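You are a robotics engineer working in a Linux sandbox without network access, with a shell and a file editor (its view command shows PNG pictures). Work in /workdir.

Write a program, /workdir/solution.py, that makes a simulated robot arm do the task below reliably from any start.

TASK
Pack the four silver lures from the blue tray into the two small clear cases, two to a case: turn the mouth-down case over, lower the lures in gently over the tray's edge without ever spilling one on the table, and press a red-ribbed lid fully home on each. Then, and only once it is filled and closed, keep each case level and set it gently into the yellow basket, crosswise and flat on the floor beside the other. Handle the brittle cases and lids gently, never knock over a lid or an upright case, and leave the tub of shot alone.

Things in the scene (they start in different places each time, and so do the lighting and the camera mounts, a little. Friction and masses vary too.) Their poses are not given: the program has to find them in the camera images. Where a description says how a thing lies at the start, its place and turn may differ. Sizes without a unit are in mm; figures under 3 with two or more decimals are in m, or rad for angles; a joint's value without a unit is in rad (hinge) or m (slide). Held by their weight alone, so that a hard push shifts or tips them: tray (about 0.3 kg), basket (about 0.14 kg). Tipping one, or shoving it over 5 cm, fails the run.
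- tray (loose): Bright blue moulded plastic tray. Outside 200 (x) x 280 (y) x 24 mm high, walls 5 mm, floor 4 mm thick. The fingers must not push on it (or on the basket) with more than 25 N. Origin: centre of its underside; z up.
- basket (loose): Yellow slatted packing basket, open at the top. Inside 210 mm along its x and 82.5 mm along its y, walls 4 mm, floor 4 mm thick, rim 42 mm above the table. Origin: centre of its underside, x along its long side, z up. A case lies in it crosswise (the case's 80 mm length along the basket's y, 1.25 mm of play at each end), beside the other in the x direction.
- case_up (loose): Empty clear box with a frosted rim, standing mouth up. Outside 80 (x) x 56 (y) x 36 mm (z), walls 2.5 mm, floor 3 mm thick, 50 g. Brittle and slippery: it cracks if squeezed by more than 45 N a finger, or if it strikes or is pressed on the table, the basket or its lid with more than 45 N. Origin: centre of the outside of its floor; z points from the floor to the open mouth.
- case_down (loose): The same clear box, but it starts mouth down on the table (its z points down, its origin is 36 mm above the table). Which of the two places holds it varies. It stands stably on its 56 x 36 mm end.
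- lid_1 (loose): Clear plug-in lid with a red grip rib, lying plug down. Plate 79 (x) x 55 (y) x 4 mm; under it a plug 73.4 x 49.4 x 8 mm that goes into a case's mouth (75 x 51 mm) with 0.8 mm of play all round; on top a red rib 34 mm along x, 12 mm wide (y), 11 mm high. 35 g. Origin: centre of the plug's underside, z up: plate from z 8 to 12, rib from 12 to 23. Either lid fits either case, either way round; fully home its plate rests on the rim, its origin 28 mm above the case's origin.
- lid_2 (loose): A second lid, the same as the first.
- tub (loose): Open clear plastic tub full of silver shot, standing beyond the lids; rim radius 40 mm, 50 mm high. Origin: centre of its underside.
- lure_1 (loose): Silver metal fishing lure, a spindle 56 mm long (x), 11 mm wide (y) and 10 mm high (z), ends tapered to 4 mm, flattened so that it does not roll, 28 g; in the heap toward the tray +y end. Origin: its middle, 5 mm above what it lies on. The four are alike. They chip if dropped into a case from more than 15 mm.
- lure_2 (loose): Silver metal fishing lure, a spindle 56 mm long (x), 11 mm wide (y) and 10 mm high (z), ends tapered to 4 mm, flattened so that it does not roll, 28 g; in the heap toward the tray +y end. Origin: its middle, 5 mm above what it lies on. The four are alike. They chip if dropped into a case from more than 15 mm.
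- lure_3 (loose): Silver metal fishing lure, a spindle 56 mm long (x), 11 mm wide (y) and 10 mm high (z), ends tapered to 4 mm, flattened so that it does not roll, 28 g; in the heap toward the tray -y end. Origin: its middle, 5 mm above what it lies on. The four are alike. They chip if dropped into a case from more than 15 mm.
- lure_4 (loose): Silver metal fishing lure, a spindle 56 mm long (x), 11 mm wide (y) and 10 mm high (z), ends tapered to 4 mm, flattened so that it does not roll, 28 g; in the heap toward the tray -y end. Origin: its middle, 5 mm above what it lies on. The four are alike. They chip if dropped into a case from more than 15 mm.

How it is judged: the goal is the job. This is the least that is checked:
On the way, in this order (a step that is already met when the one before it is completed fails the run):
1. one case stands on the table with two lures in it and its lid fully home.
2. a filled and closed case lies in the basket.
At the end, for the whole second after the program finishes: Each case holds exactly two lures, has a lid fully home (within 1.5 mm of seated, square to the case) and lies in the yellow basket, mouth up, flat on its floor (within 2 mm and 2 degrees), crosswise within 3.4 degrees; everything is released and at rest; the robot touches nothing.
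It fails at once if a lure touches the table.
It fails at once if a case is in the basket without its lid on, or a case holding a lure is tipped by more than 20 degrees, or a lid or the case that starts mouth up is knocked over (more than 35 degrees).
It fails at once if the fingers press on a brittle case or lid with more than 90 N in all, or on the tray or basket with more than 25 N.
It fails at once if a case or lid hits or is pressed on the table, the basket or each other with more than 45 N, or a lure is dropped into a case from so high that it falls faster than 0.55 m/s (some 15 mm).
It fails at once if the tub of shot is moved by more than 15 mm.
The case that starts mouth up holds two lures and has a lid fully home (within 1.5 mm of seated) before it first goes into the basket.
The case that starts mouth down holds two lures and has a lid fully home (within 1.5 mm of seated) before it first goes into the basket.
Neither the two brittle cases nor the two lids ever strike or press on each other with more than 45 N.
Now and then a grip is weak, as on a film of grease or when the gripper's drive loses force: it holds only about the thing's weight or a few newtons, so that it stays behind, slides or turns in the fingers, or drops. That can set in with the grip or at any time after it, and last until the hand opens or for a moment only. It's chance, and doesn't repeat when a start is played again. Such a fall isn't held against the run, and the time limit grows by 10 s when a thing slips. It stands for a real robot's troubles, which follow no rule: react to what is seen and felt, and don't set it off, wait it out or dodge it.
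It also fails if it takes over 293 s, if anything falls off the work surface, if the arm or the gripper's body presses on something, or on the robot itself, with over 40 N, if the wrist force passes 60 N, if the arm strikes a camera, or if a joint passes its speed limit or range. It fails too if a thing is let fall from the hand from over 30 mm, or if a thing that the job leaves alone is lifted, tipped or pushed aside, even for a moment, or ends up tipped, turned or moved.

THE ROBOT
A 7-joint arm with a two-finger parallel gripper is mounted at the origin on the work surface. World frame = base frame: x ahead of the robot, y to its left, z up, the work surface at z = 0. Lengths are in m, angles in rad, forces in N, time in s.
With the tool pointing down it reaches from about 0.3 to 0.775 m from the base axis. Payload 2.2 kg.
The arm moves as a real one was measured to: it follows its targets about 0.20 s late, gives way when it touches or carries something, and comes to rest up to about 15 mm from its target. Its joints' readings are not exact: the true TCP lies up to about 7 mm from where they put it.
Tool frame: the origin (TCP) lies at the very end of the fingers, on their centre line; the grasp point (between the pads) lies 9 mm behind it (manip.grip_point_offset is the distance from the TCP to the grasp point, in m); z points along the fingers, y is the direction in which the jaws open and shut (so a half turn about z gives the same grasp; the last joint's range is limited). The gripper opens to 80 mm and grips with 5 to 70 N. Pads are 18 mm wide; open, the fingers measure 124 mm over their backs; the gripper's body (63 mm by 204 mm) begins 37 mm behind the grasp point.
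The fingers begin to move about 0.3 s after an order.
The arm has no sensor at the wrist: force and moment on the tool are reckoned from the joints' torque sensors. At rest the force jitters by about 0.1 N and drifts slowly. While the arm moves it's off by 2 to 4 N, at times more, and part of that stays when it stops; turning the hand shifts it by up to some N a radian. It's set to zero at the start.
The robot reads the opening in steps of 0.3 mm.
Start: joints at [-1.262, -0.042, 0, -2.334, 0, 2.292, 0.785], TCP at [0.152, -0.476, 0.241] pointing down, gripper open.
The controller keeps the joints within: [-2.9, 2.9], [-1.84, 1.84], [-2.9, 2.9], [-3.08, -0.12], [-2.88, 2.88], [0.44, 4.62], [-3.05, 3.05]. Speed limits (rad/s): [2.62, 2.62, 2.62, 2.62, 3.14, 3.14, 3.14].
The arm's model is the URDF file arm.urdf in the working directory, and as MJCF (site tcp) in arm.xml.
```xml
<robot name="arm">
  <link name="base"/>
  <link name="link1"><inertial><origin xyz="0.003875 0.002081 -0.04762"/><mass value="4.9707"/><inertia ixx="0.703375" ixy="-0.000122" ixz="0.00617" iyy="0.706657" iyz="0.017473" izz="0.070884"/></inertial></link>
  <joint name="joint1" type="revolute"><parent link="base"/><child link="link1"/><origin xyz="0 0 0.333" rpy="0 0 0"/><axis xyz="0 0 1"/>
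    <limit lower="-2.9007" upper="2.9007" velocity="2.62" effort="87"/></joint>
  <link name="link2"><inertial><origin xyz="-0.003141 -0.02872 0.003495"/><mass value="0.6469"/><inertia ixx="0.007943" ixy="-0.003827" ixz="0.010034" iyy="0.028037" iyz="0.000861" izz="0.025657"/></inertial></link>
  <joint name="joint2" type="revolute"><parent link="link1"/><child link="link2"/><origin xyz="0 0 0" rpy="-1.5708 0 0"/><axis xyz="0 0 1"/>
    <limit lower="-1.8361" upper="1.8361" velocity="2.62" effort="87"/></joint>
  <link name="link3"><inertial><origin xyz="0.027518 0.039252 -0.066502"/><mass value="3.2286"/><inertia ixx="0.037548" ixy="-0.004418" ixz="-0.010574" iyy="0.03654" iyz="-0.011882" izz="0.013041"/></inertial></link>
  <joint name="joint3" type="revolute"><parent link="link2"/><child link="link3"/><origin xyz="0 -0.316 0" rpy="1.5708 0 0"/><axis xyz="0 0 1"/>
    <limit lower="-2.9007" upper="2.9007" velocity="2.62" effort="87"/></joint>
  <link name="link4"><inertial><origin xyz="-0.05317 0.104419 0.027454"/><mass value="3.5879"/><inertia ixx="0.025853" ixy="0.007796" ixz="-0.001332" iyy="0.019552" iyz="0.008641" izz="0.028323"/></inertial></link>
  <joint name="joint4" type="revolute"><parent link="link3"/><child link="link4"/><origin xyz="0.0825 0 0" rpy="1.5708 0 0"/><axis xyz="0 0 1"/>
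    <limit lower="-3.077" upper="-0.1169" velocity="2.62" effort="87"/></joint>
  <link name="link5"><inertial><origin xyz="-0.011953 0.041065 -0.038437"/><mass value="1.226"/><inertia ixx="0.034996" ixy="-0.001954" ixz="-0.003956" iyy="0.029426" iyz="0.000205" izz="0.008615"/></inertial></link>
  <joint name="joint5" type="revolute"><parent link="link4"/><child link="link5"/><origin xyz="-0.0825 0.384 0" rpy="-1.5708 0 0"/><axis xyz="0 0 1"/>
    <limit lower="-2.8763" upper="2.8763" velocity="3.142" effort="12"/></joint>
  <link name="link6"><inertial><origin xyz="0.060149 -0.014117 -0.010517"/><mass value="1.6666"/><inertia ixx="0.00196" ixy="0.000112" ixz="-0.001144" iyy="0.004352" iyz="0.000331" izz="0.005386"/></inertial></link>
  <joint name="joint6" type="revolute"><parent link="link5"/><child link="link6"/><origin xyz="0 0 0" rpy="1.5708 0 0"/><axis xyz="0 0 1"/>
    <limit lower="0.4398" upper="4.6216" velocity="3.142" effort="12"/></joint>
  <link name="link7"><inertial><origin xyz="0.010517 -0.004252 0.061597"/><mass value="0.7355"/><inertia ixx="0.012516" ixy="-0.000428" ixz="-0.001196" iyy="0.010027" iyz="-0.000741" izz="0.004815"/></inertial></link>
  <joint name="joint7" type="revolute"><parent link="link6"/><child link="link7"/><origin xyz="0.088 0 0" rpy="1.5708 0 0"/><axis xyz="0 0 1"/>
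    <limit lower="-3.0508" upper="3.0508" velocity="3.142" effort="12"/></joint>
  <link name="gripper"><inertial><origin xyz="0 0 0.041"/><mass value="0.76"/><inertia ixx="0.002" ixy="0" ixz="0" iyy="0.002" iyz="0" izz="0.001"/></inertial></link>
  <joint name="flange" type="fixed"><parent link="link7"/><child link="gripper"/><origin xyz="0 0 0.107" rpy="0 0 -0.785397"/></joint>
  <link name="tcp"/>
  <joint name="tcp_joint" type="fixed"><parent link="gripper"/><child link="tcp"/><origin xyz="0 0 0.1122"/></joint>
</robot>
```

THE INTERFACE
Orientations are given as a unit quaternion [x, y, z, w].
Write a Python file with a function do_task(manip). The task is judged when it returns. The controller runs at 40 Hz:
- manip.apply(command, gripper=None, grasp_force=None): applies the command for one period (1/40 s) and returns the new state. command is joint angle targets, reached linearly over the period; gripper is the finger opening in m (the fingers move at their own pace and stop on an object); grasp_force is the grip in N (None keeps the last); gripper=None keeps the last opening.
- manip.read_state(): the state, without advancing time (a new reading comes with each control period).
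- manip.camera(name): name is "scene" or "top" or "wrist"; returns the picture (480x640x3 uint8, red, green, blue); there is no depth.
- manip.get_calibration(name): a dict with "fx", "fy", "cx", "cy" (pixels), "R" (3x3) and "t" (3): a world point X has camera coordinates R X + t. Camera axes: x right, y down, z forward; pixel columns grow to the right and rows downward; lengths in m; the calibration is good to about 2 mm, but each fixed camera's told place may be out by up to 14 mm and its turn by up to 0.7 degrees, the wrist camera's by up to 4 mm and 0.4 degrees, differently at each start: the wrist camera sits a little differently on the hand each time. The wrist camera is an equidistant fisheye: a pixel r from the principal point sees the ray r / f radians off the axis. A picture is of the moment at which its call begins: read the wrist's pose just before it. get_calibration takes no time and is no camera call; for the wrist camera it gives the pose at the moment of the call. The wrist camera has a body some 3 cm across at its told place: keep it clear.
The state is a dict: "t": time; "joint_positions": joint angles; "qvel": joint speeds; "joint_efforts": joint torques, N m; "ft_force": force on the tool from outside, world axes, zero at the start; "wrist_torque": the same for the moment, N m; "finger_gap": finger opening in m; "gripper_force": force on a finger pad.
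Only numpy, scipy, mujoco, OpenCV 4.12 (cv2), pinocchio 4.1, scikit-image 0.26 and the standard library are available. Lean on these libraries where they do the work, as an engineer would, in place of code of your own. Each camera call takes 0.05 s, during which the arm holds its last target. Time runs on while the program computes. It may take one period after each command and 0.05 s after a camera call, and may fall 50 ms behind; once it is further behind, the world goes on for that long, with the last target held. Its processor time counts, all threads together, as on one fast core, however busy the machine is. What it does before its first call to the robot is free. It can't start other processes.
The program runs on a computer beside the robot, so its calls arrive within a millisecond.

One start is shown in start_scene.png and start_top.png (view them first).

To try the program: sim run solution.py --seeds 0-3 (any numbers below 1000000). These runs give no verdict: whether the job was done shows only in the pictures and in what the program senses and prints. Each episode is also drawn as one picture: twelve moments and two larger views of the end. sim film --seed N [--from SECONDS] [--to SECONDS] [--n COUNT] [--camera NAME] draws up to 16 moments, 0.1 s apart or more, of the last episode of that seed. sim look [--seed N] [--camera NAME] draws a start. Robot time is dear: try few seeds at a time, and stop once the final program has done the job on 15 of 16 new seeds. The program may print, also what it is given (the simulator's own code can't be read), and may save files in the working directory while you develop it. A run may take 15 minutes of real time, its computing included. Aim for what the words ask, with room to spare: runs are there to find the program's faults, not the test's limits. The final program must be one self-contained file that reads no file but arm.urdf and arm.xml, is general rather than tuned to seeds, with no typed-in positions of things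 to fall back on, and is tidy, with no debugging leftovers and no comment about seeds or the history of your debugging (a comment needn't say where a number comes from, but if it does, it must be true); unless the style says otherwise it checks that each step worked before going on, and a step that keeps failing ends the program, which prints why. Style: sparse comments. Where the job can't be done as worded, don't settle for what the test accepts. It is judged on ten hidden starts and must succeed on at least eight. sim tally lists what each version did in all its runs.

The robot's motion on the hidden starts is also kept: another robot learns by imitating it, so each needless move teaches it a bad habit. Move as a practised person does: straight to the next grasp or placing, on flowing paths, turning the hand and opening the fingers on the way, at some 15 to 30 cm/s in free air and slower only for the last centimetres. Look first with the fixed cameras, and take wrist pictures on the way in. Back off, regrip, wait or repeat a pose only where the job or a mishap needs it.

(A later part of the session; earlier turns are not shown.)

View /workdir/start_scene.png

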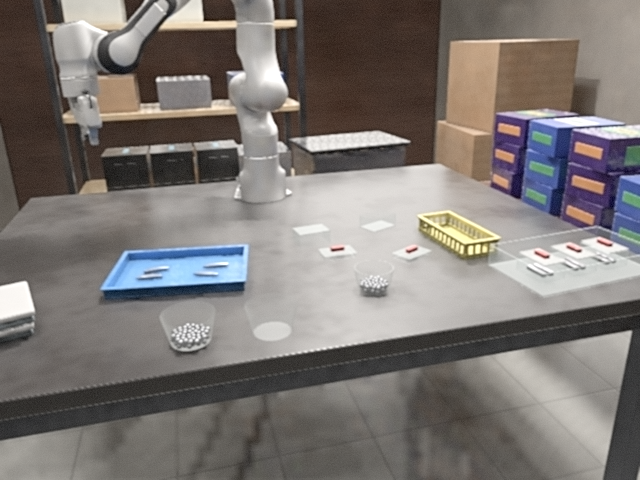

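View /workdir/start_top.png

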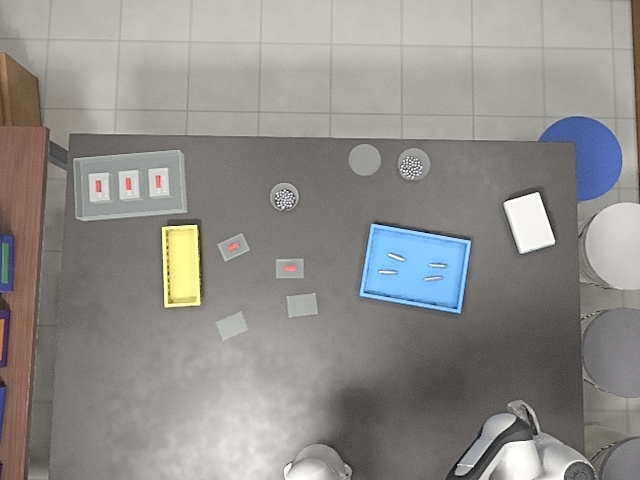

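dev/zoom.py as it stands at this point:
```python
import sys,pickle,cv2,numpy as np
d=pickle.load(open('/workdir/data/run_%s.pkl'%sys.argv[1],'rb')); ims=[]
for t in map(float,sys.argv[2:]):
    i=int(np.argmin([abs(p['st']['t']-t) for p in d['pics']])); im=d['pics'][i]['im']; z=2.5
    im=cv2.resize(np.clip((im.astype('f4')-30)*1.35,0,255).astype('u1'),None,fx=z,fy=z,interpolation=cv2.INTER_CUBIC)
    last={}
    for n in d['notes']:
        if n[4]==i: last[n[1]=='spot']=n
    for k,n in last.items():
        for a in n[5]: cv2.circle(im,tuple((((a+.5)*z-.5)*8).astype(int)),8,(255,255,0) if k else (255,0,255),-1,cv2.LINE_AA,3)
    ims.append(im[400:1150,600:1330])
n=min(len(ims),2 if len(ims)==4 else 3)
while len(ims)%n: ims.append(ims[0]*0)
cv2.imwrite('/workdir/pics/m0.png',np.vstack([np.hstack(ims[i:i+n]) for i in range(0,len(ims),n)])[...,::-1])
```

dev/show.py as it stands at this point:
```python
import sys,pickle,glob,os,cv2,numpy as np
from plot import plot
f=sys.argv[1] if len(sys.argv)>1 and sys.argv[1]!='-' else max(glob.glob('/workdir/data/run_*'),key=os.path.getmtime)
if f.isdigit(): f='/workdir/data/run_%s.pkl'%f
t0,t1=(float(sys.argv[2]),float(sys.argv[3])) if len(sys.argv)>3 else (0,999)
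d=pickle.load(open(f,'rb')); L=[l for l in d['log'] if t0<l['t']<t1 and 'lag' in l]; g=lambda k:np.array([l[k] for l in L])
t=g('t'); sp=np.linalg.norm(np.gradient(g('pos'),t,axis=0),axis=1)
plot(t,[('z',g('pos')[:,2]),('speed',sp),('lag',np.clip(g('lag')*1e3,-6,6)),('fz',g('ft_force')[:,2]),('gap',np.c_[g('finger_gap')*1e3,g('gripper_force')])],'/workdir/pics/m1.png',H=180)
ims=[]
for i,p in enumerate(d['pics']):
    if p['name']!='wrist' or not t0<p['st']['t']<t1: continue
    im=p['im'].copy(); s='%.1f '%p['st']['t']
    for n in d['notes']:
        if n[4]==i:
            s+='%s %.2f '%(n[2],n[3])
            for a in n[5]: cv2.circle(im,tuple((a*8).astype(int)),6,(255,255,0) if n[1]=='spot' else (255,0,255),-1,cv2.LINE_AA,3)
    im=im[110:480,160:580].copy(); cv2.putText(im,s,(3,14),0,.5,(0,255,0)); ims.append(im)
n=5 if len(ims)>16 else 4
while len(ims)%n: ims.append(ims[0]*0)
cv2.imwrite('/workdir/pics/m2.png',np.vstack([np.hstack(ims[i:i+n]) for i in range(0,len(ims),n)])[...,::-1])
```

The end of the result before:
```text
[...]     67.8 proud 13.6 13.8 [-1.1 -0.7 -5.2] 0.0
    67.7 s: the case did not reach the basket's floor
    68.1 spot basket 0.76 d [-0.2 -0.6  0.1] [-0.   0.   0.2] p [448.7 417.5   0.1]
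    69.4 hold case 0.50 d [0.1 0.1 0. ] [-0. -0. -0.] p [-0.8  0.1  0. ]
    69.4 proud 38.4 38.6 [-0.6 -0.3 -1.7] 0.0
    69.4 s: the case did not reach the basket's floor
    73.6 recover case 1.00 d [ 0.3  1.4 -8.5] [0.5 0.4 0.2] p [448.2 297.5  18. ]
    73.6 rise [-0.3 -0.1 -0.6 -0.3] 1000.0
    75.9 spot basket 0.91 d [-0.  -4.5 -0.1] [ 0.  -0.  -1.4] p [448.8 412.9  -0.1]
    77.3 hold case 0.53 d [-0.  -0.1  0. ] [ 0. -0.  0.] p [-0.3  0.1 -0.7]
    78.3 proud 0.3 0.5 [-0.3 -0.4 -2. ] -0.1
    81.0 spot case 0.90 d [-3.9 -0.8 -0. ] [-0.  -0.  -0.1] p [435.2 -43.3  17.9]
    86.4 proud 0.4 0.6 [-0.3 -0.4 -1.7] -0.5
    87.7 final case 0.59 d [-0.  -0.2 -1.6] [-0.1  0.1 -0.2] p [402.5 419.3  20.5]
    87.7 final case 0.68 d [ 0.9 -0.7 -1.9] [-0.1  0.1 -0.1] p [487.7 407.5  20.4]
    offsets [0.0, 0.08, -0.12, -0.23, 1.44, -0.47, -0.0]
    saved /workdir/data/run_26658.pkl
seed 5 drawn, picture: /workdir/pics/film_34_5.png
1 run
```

```bash
cd /workdir; python3 dev/zoom.py 26658 64.0 65.5 65.8 66.1 67.3 67.8 68.1 69.4 77.3; python3 dev/show.py 26658 61 71
```

View /workdir/pics/m0.png

View /workdir/pics/m1.png

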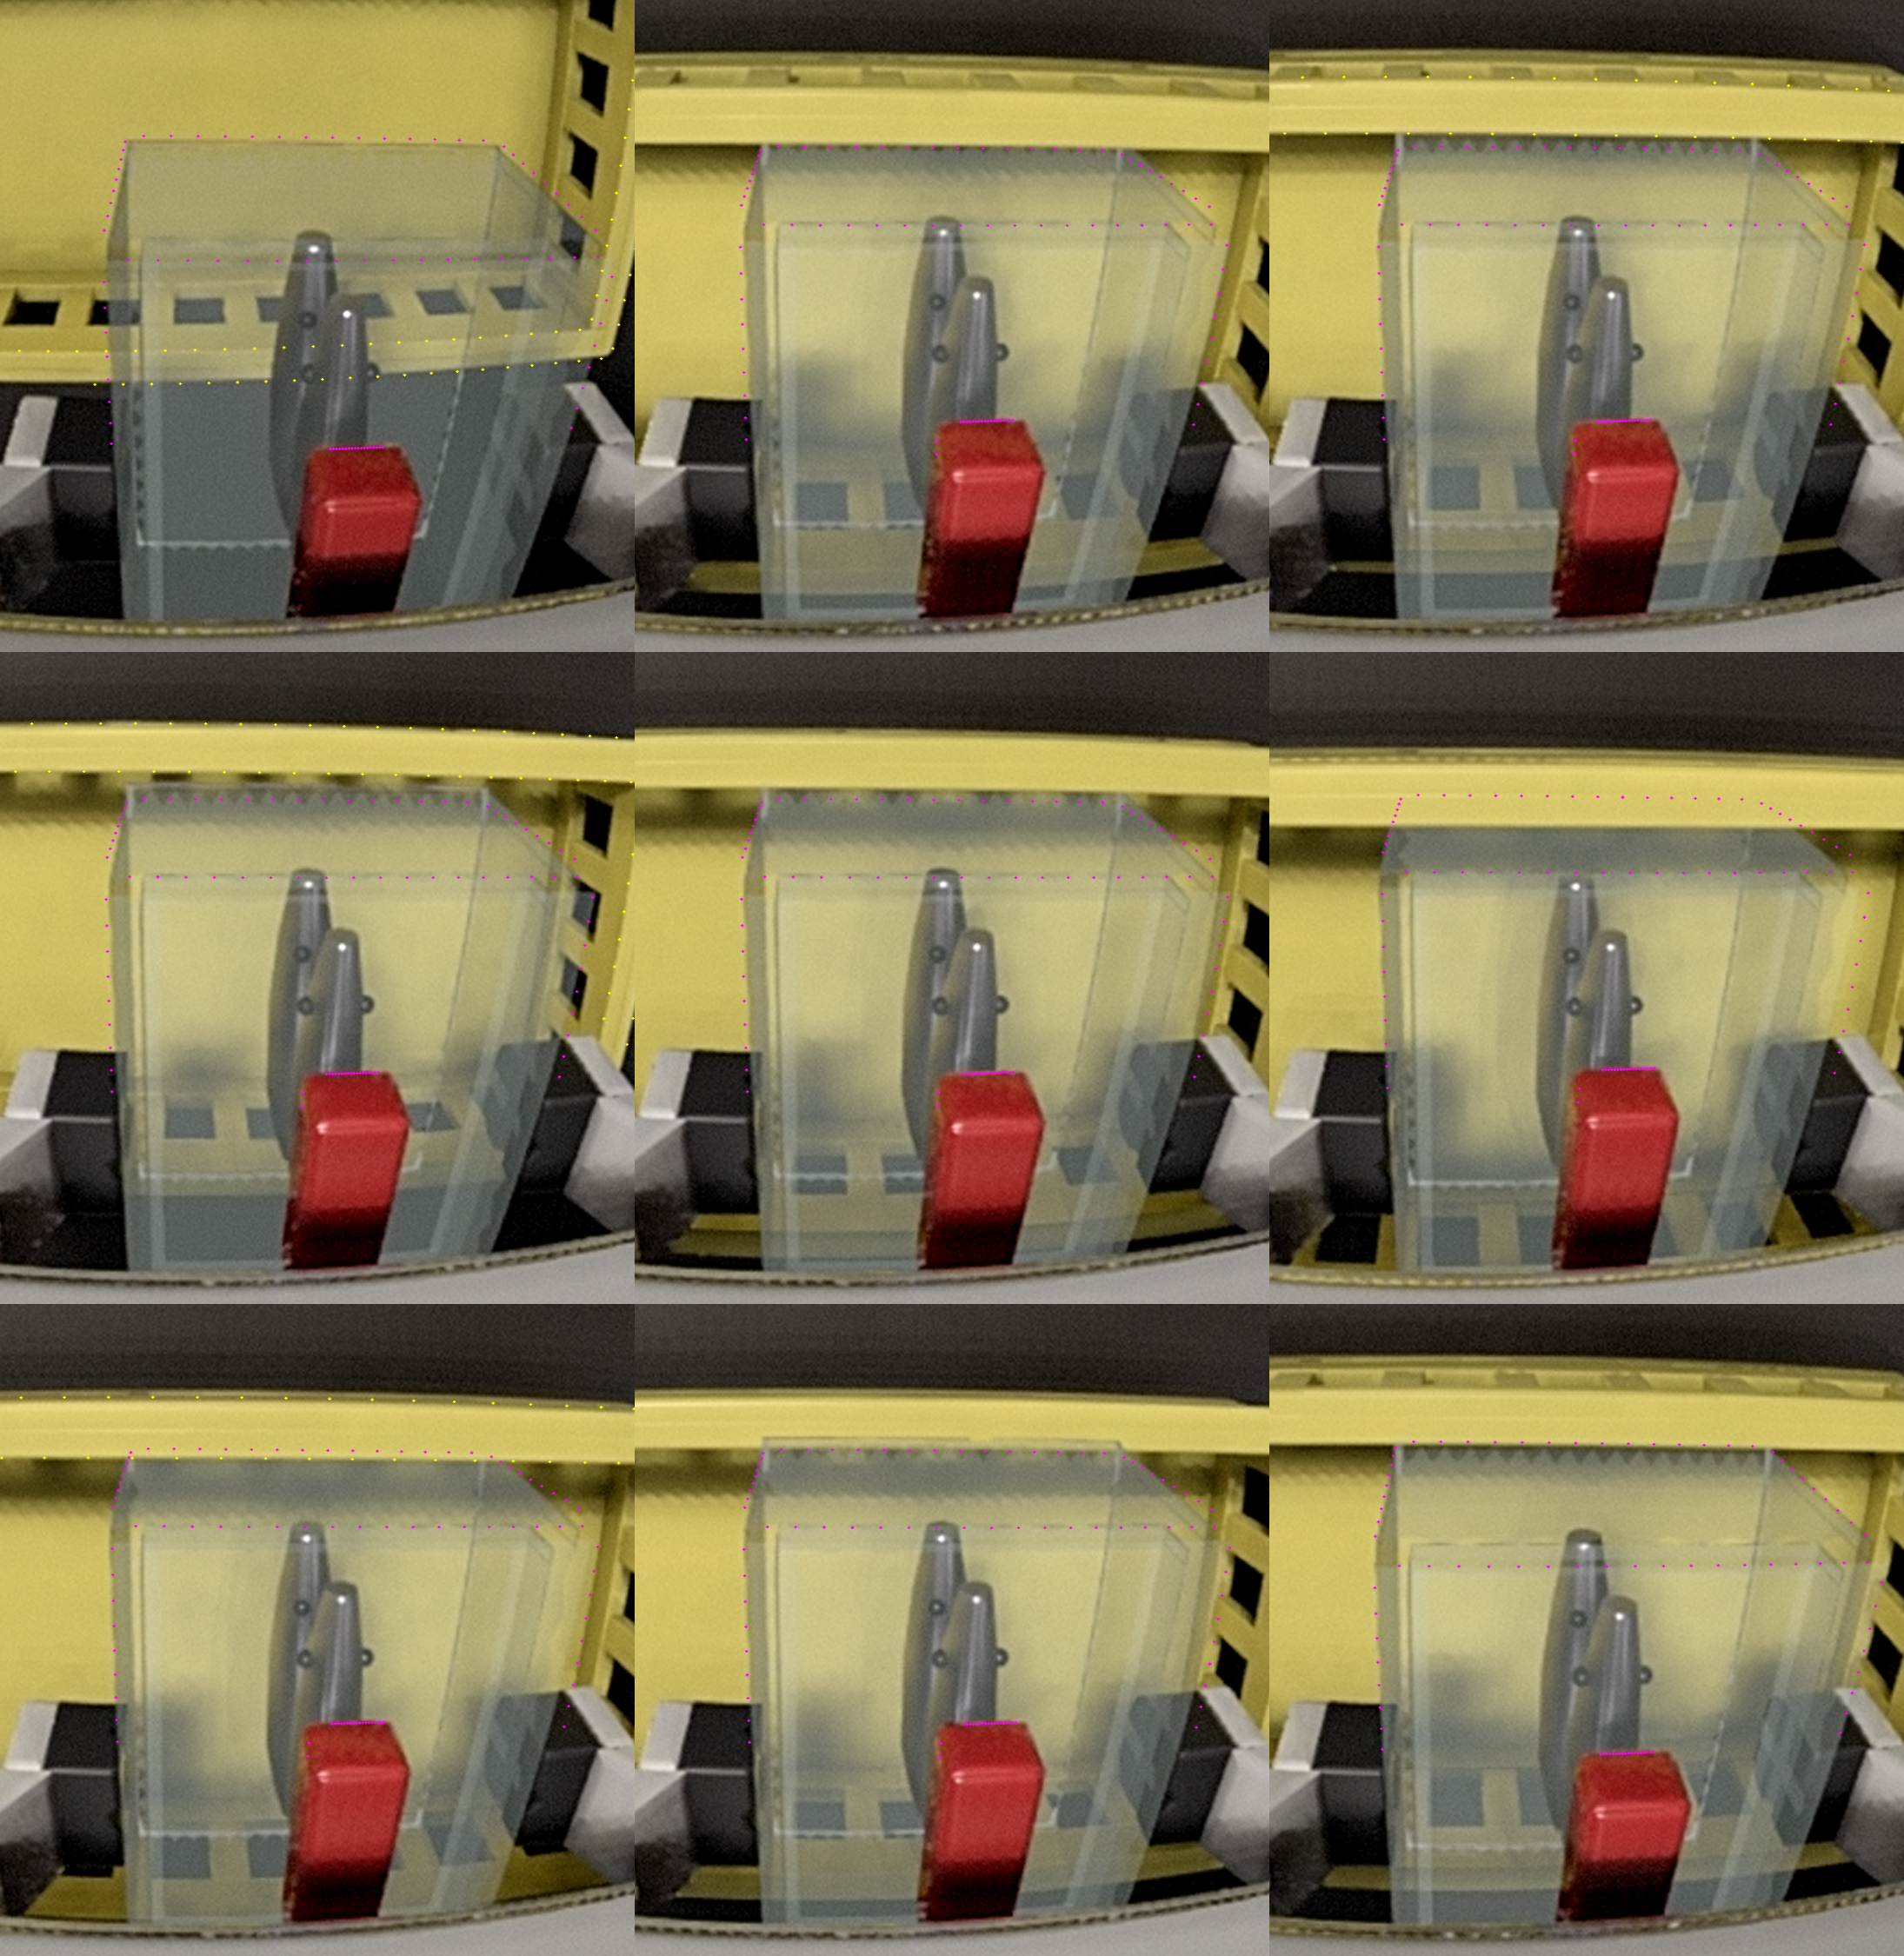

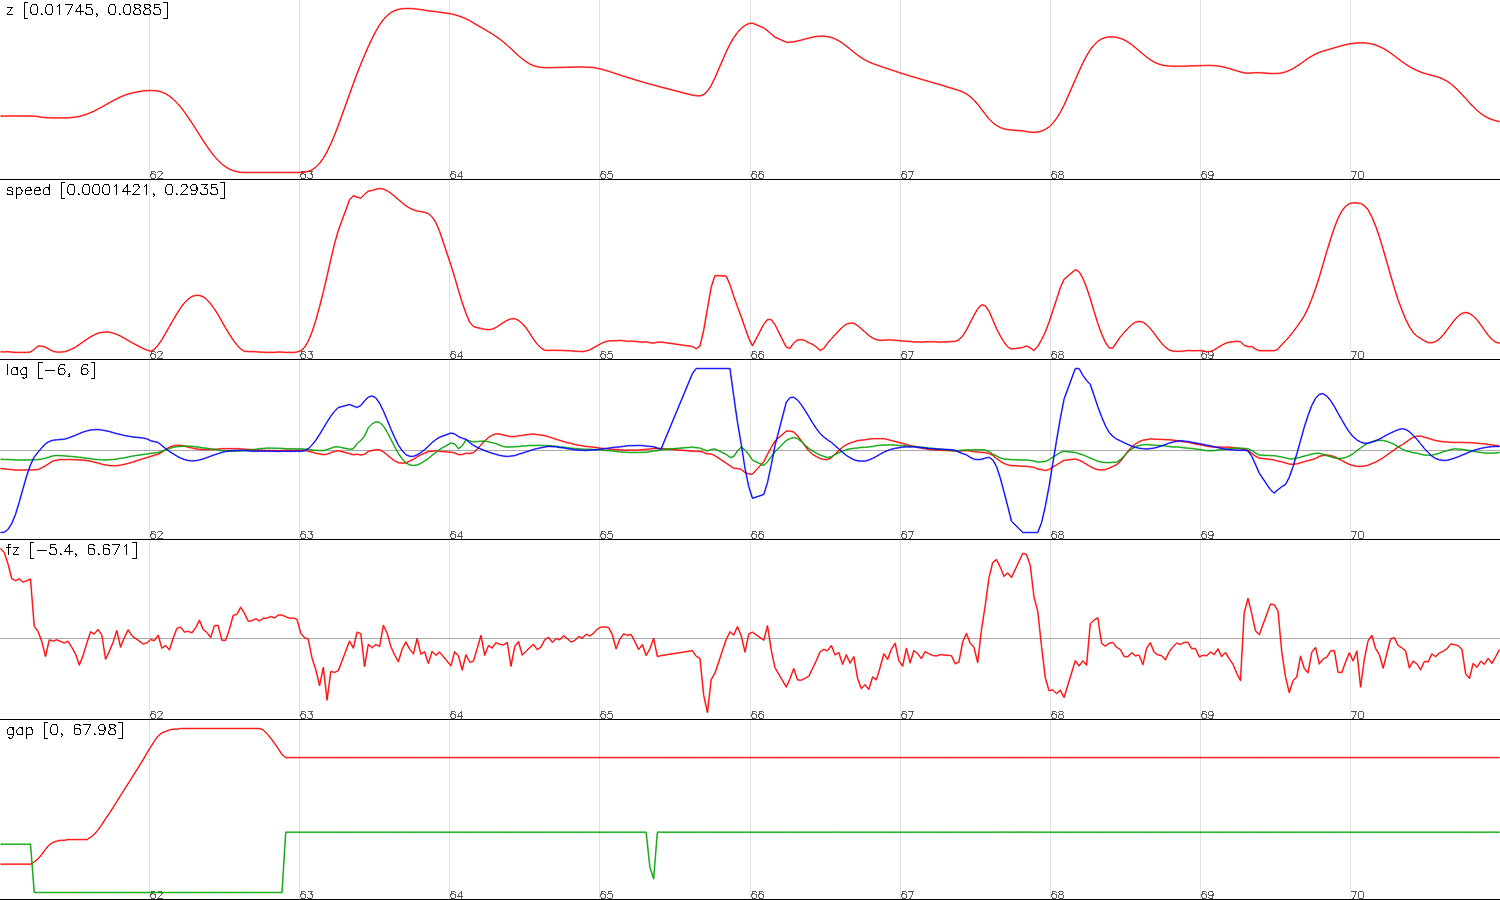

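```bash
cd /workdir; cat dev/t9.py | head -30; cat dev/lib.py | head -30; ls data | head -60
```

```text
from lib import *
P=lambda x,y,z,a,b=0:Pose(np.array([x,y,z]),turn(a,b))
def mount_of(d):
    w=d['pics'][2]; hand=Pose(*base.fk(w['st']['joint_positions'])); told=hand.inverse@Pose(w['cal']['t'],w['cal']['R']).inverse
    v=View(w['im'],w['cal'],told); f,s=v.find(finger_edges(w['st']['finger_gap']),[Pose(np.zeros(3),np.eye(3))],.008,np.array([0.005, 0.005, 0.005, 0.002, 0.002, 0.005])); return f.inverse@told
def edges(v,model,pose,ax,reach=5):
    rows,px,n=v.outline(model,pose); st=v.steps(rows,px,n,reach); j=np.argmax(st[:,1:-1],1); a,b,c=(st[np.arange(len(j)),j+i] for i in range(3))
    o=j-reach+1+np.clip((a-c)/(2*(a-2*b+c)-1e-6),-.5,.5); dirn=np.array([0,0,0.]); 
    e=pose.R[:,ax]*np.sign(pose.R[:,ax]@v.hand.R[:,0]); sens=((v.project(pose@rows[:,:3]+MM*e)-px)*n).sum(1); out=[]
    m=abs(rows[:,3+1-ax])>.9; key=np.c_[(rows[:,ax]*1e3*np.sign(pose.R[:,ax]@v.hand.R[:,0])).round(),(rows[:,2]*1e3).round()]
    for k in np.unique(key[m],axis=0):
        s=m&(key==k).all(1)&(b>4)
        if s.sum()>3: out.append('(%d,%d):%+.2f'%(*k,np.median((o/sens)[s])))
    return ' '.join(out)
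if __name__=='__main__':
 for f,off,bk in (('5039',[0.0, 0.13, -0.01, -0.15, 1.47, -0.58, -0.0],(.546,.457)),('12805',[0.0, 0.18, 0.12, -0.14, 1.55, -0.29, 0.0],(.42,.388)),('28391',[0.0, 0.12, 0.03, -0.16, 1.28, -0.3, -0.0],(.5766,.2675)),('50764',[0.0, 0.17, 0.11, -0.13, 1.57, -0.15, -0.0],(.42,.387))):
    d=pickle.load(open('data/run_%s.pkl'%f,'rb')); mt=mount_of(d); print(f)
    for n in d['notes']:
        w=d['pics'][n[4]]; v=wv(w['im'],w['cal'],dict(w['st'],joint_positions=w['st']['joint_positions']+np.radians(off)),mt)
        if n[1]=='hold' and n[2]=='case' and n[0]>45 and n[3]>.6:
            h=v.from_hand(); g=Pose(np.array([0,0,-.001]),np.diag([1.,-1,-1])); q,s=h.refine(CLOSED,g,GRIPPED,(4,3,2)); print('  %.1f hold'%n[0],q.p*1e3,round(s,2),edges(h,CLOSED,g,0))
        if n[1]=='spot' and n[2]=='basket' and n[3]>.6 and n[0]>40:
            g=P(*bk,0,v.hand.yaw+np.pi/2); q,s=v.find(BASKET,[Pose(g.p,turn(a)@g.R) for a in np.arange(-.2,.2,.03)],.02,UPRIGHT*[1,1,.03,1,1,1]); print('  %.1f basket'%n[0],q.p*1e3,round(s,2),(v.hand.inverse@q.p)*1e3,edges(v,BASKET,q,1))
import sys,pickle,glob,time,os; os.chdir('/workdir')
if os.path.exists('/workdir/solution.py'): exec(open('/workdir/solution.py').read())
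else: exec(open('/workdir/part_arm.py').read()+open('/workdir/part_vis.py').read())
import base
np.set_printoptions(precision=2,suppress=True,linewidth=180)
def wv(im,cal,st,mount=None):
    hand=Pose(*base.fk(st['joint_positions'])); cam=Pose(cal['t'],cal['R']).inverse
    if mount is not None: cam=hand@mount
    return View(im,cal,cam,hand,st['finger_gap'])
def draw(v,items,box=None,z=3):
    im=cv2.resize(v.image,None,fx=z,fy=z,interpolation=cv2.INTER_CUBIC)
    for m,p in items:
        r,px,n=v.outline(m,p)
        for a,b in zip(px,n):
            a=(a+.5)*z-.5; cv2.circle(im,tuple((a*8).astype(int)),8,(255,255,0),-1,cv2.LINE_AA,3)
    if box: im=im[box[1]*z:box[3]*z,box[0]*z:box[2]*z]
    return im
def sheet(ims,n,fn='pics/m0.png'):
    ims=list(ims)
    while len(ims)%n: ims.append(ims[0]*0)
    cv2.imwrite(fn,np.vstack([np.hstack(ims[i:i+n]) for i in range(0,len(ims),n)])[...,::-1])
ex1_19073.pkl
ex2_50764.pkl
ex3_19073.pkl
good0.pkl
mount0.pkl
run_12088.pkl
run_12805.pkl
run_15213.pkl
run_26658.pkl
run_28391.pkl
run_5039.pkl
run_50764.pkl
run_7898.pkl
s_1799219002924042520.pkl
s_1799219004705719100.pkl
s_1799219004928199904.pkl
s_1799219005060631266.pkl
s_1799219010351899325.pkl
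s_1799219012368216704.pkl
s_1799219012400743164.pkl
s_1799219012898613945.pkl
s_1799219016713631023.pkl
s_1799219018882598534.pkl
s_1799219018906093366.pkl
s_1799219019845201026.pkl
```

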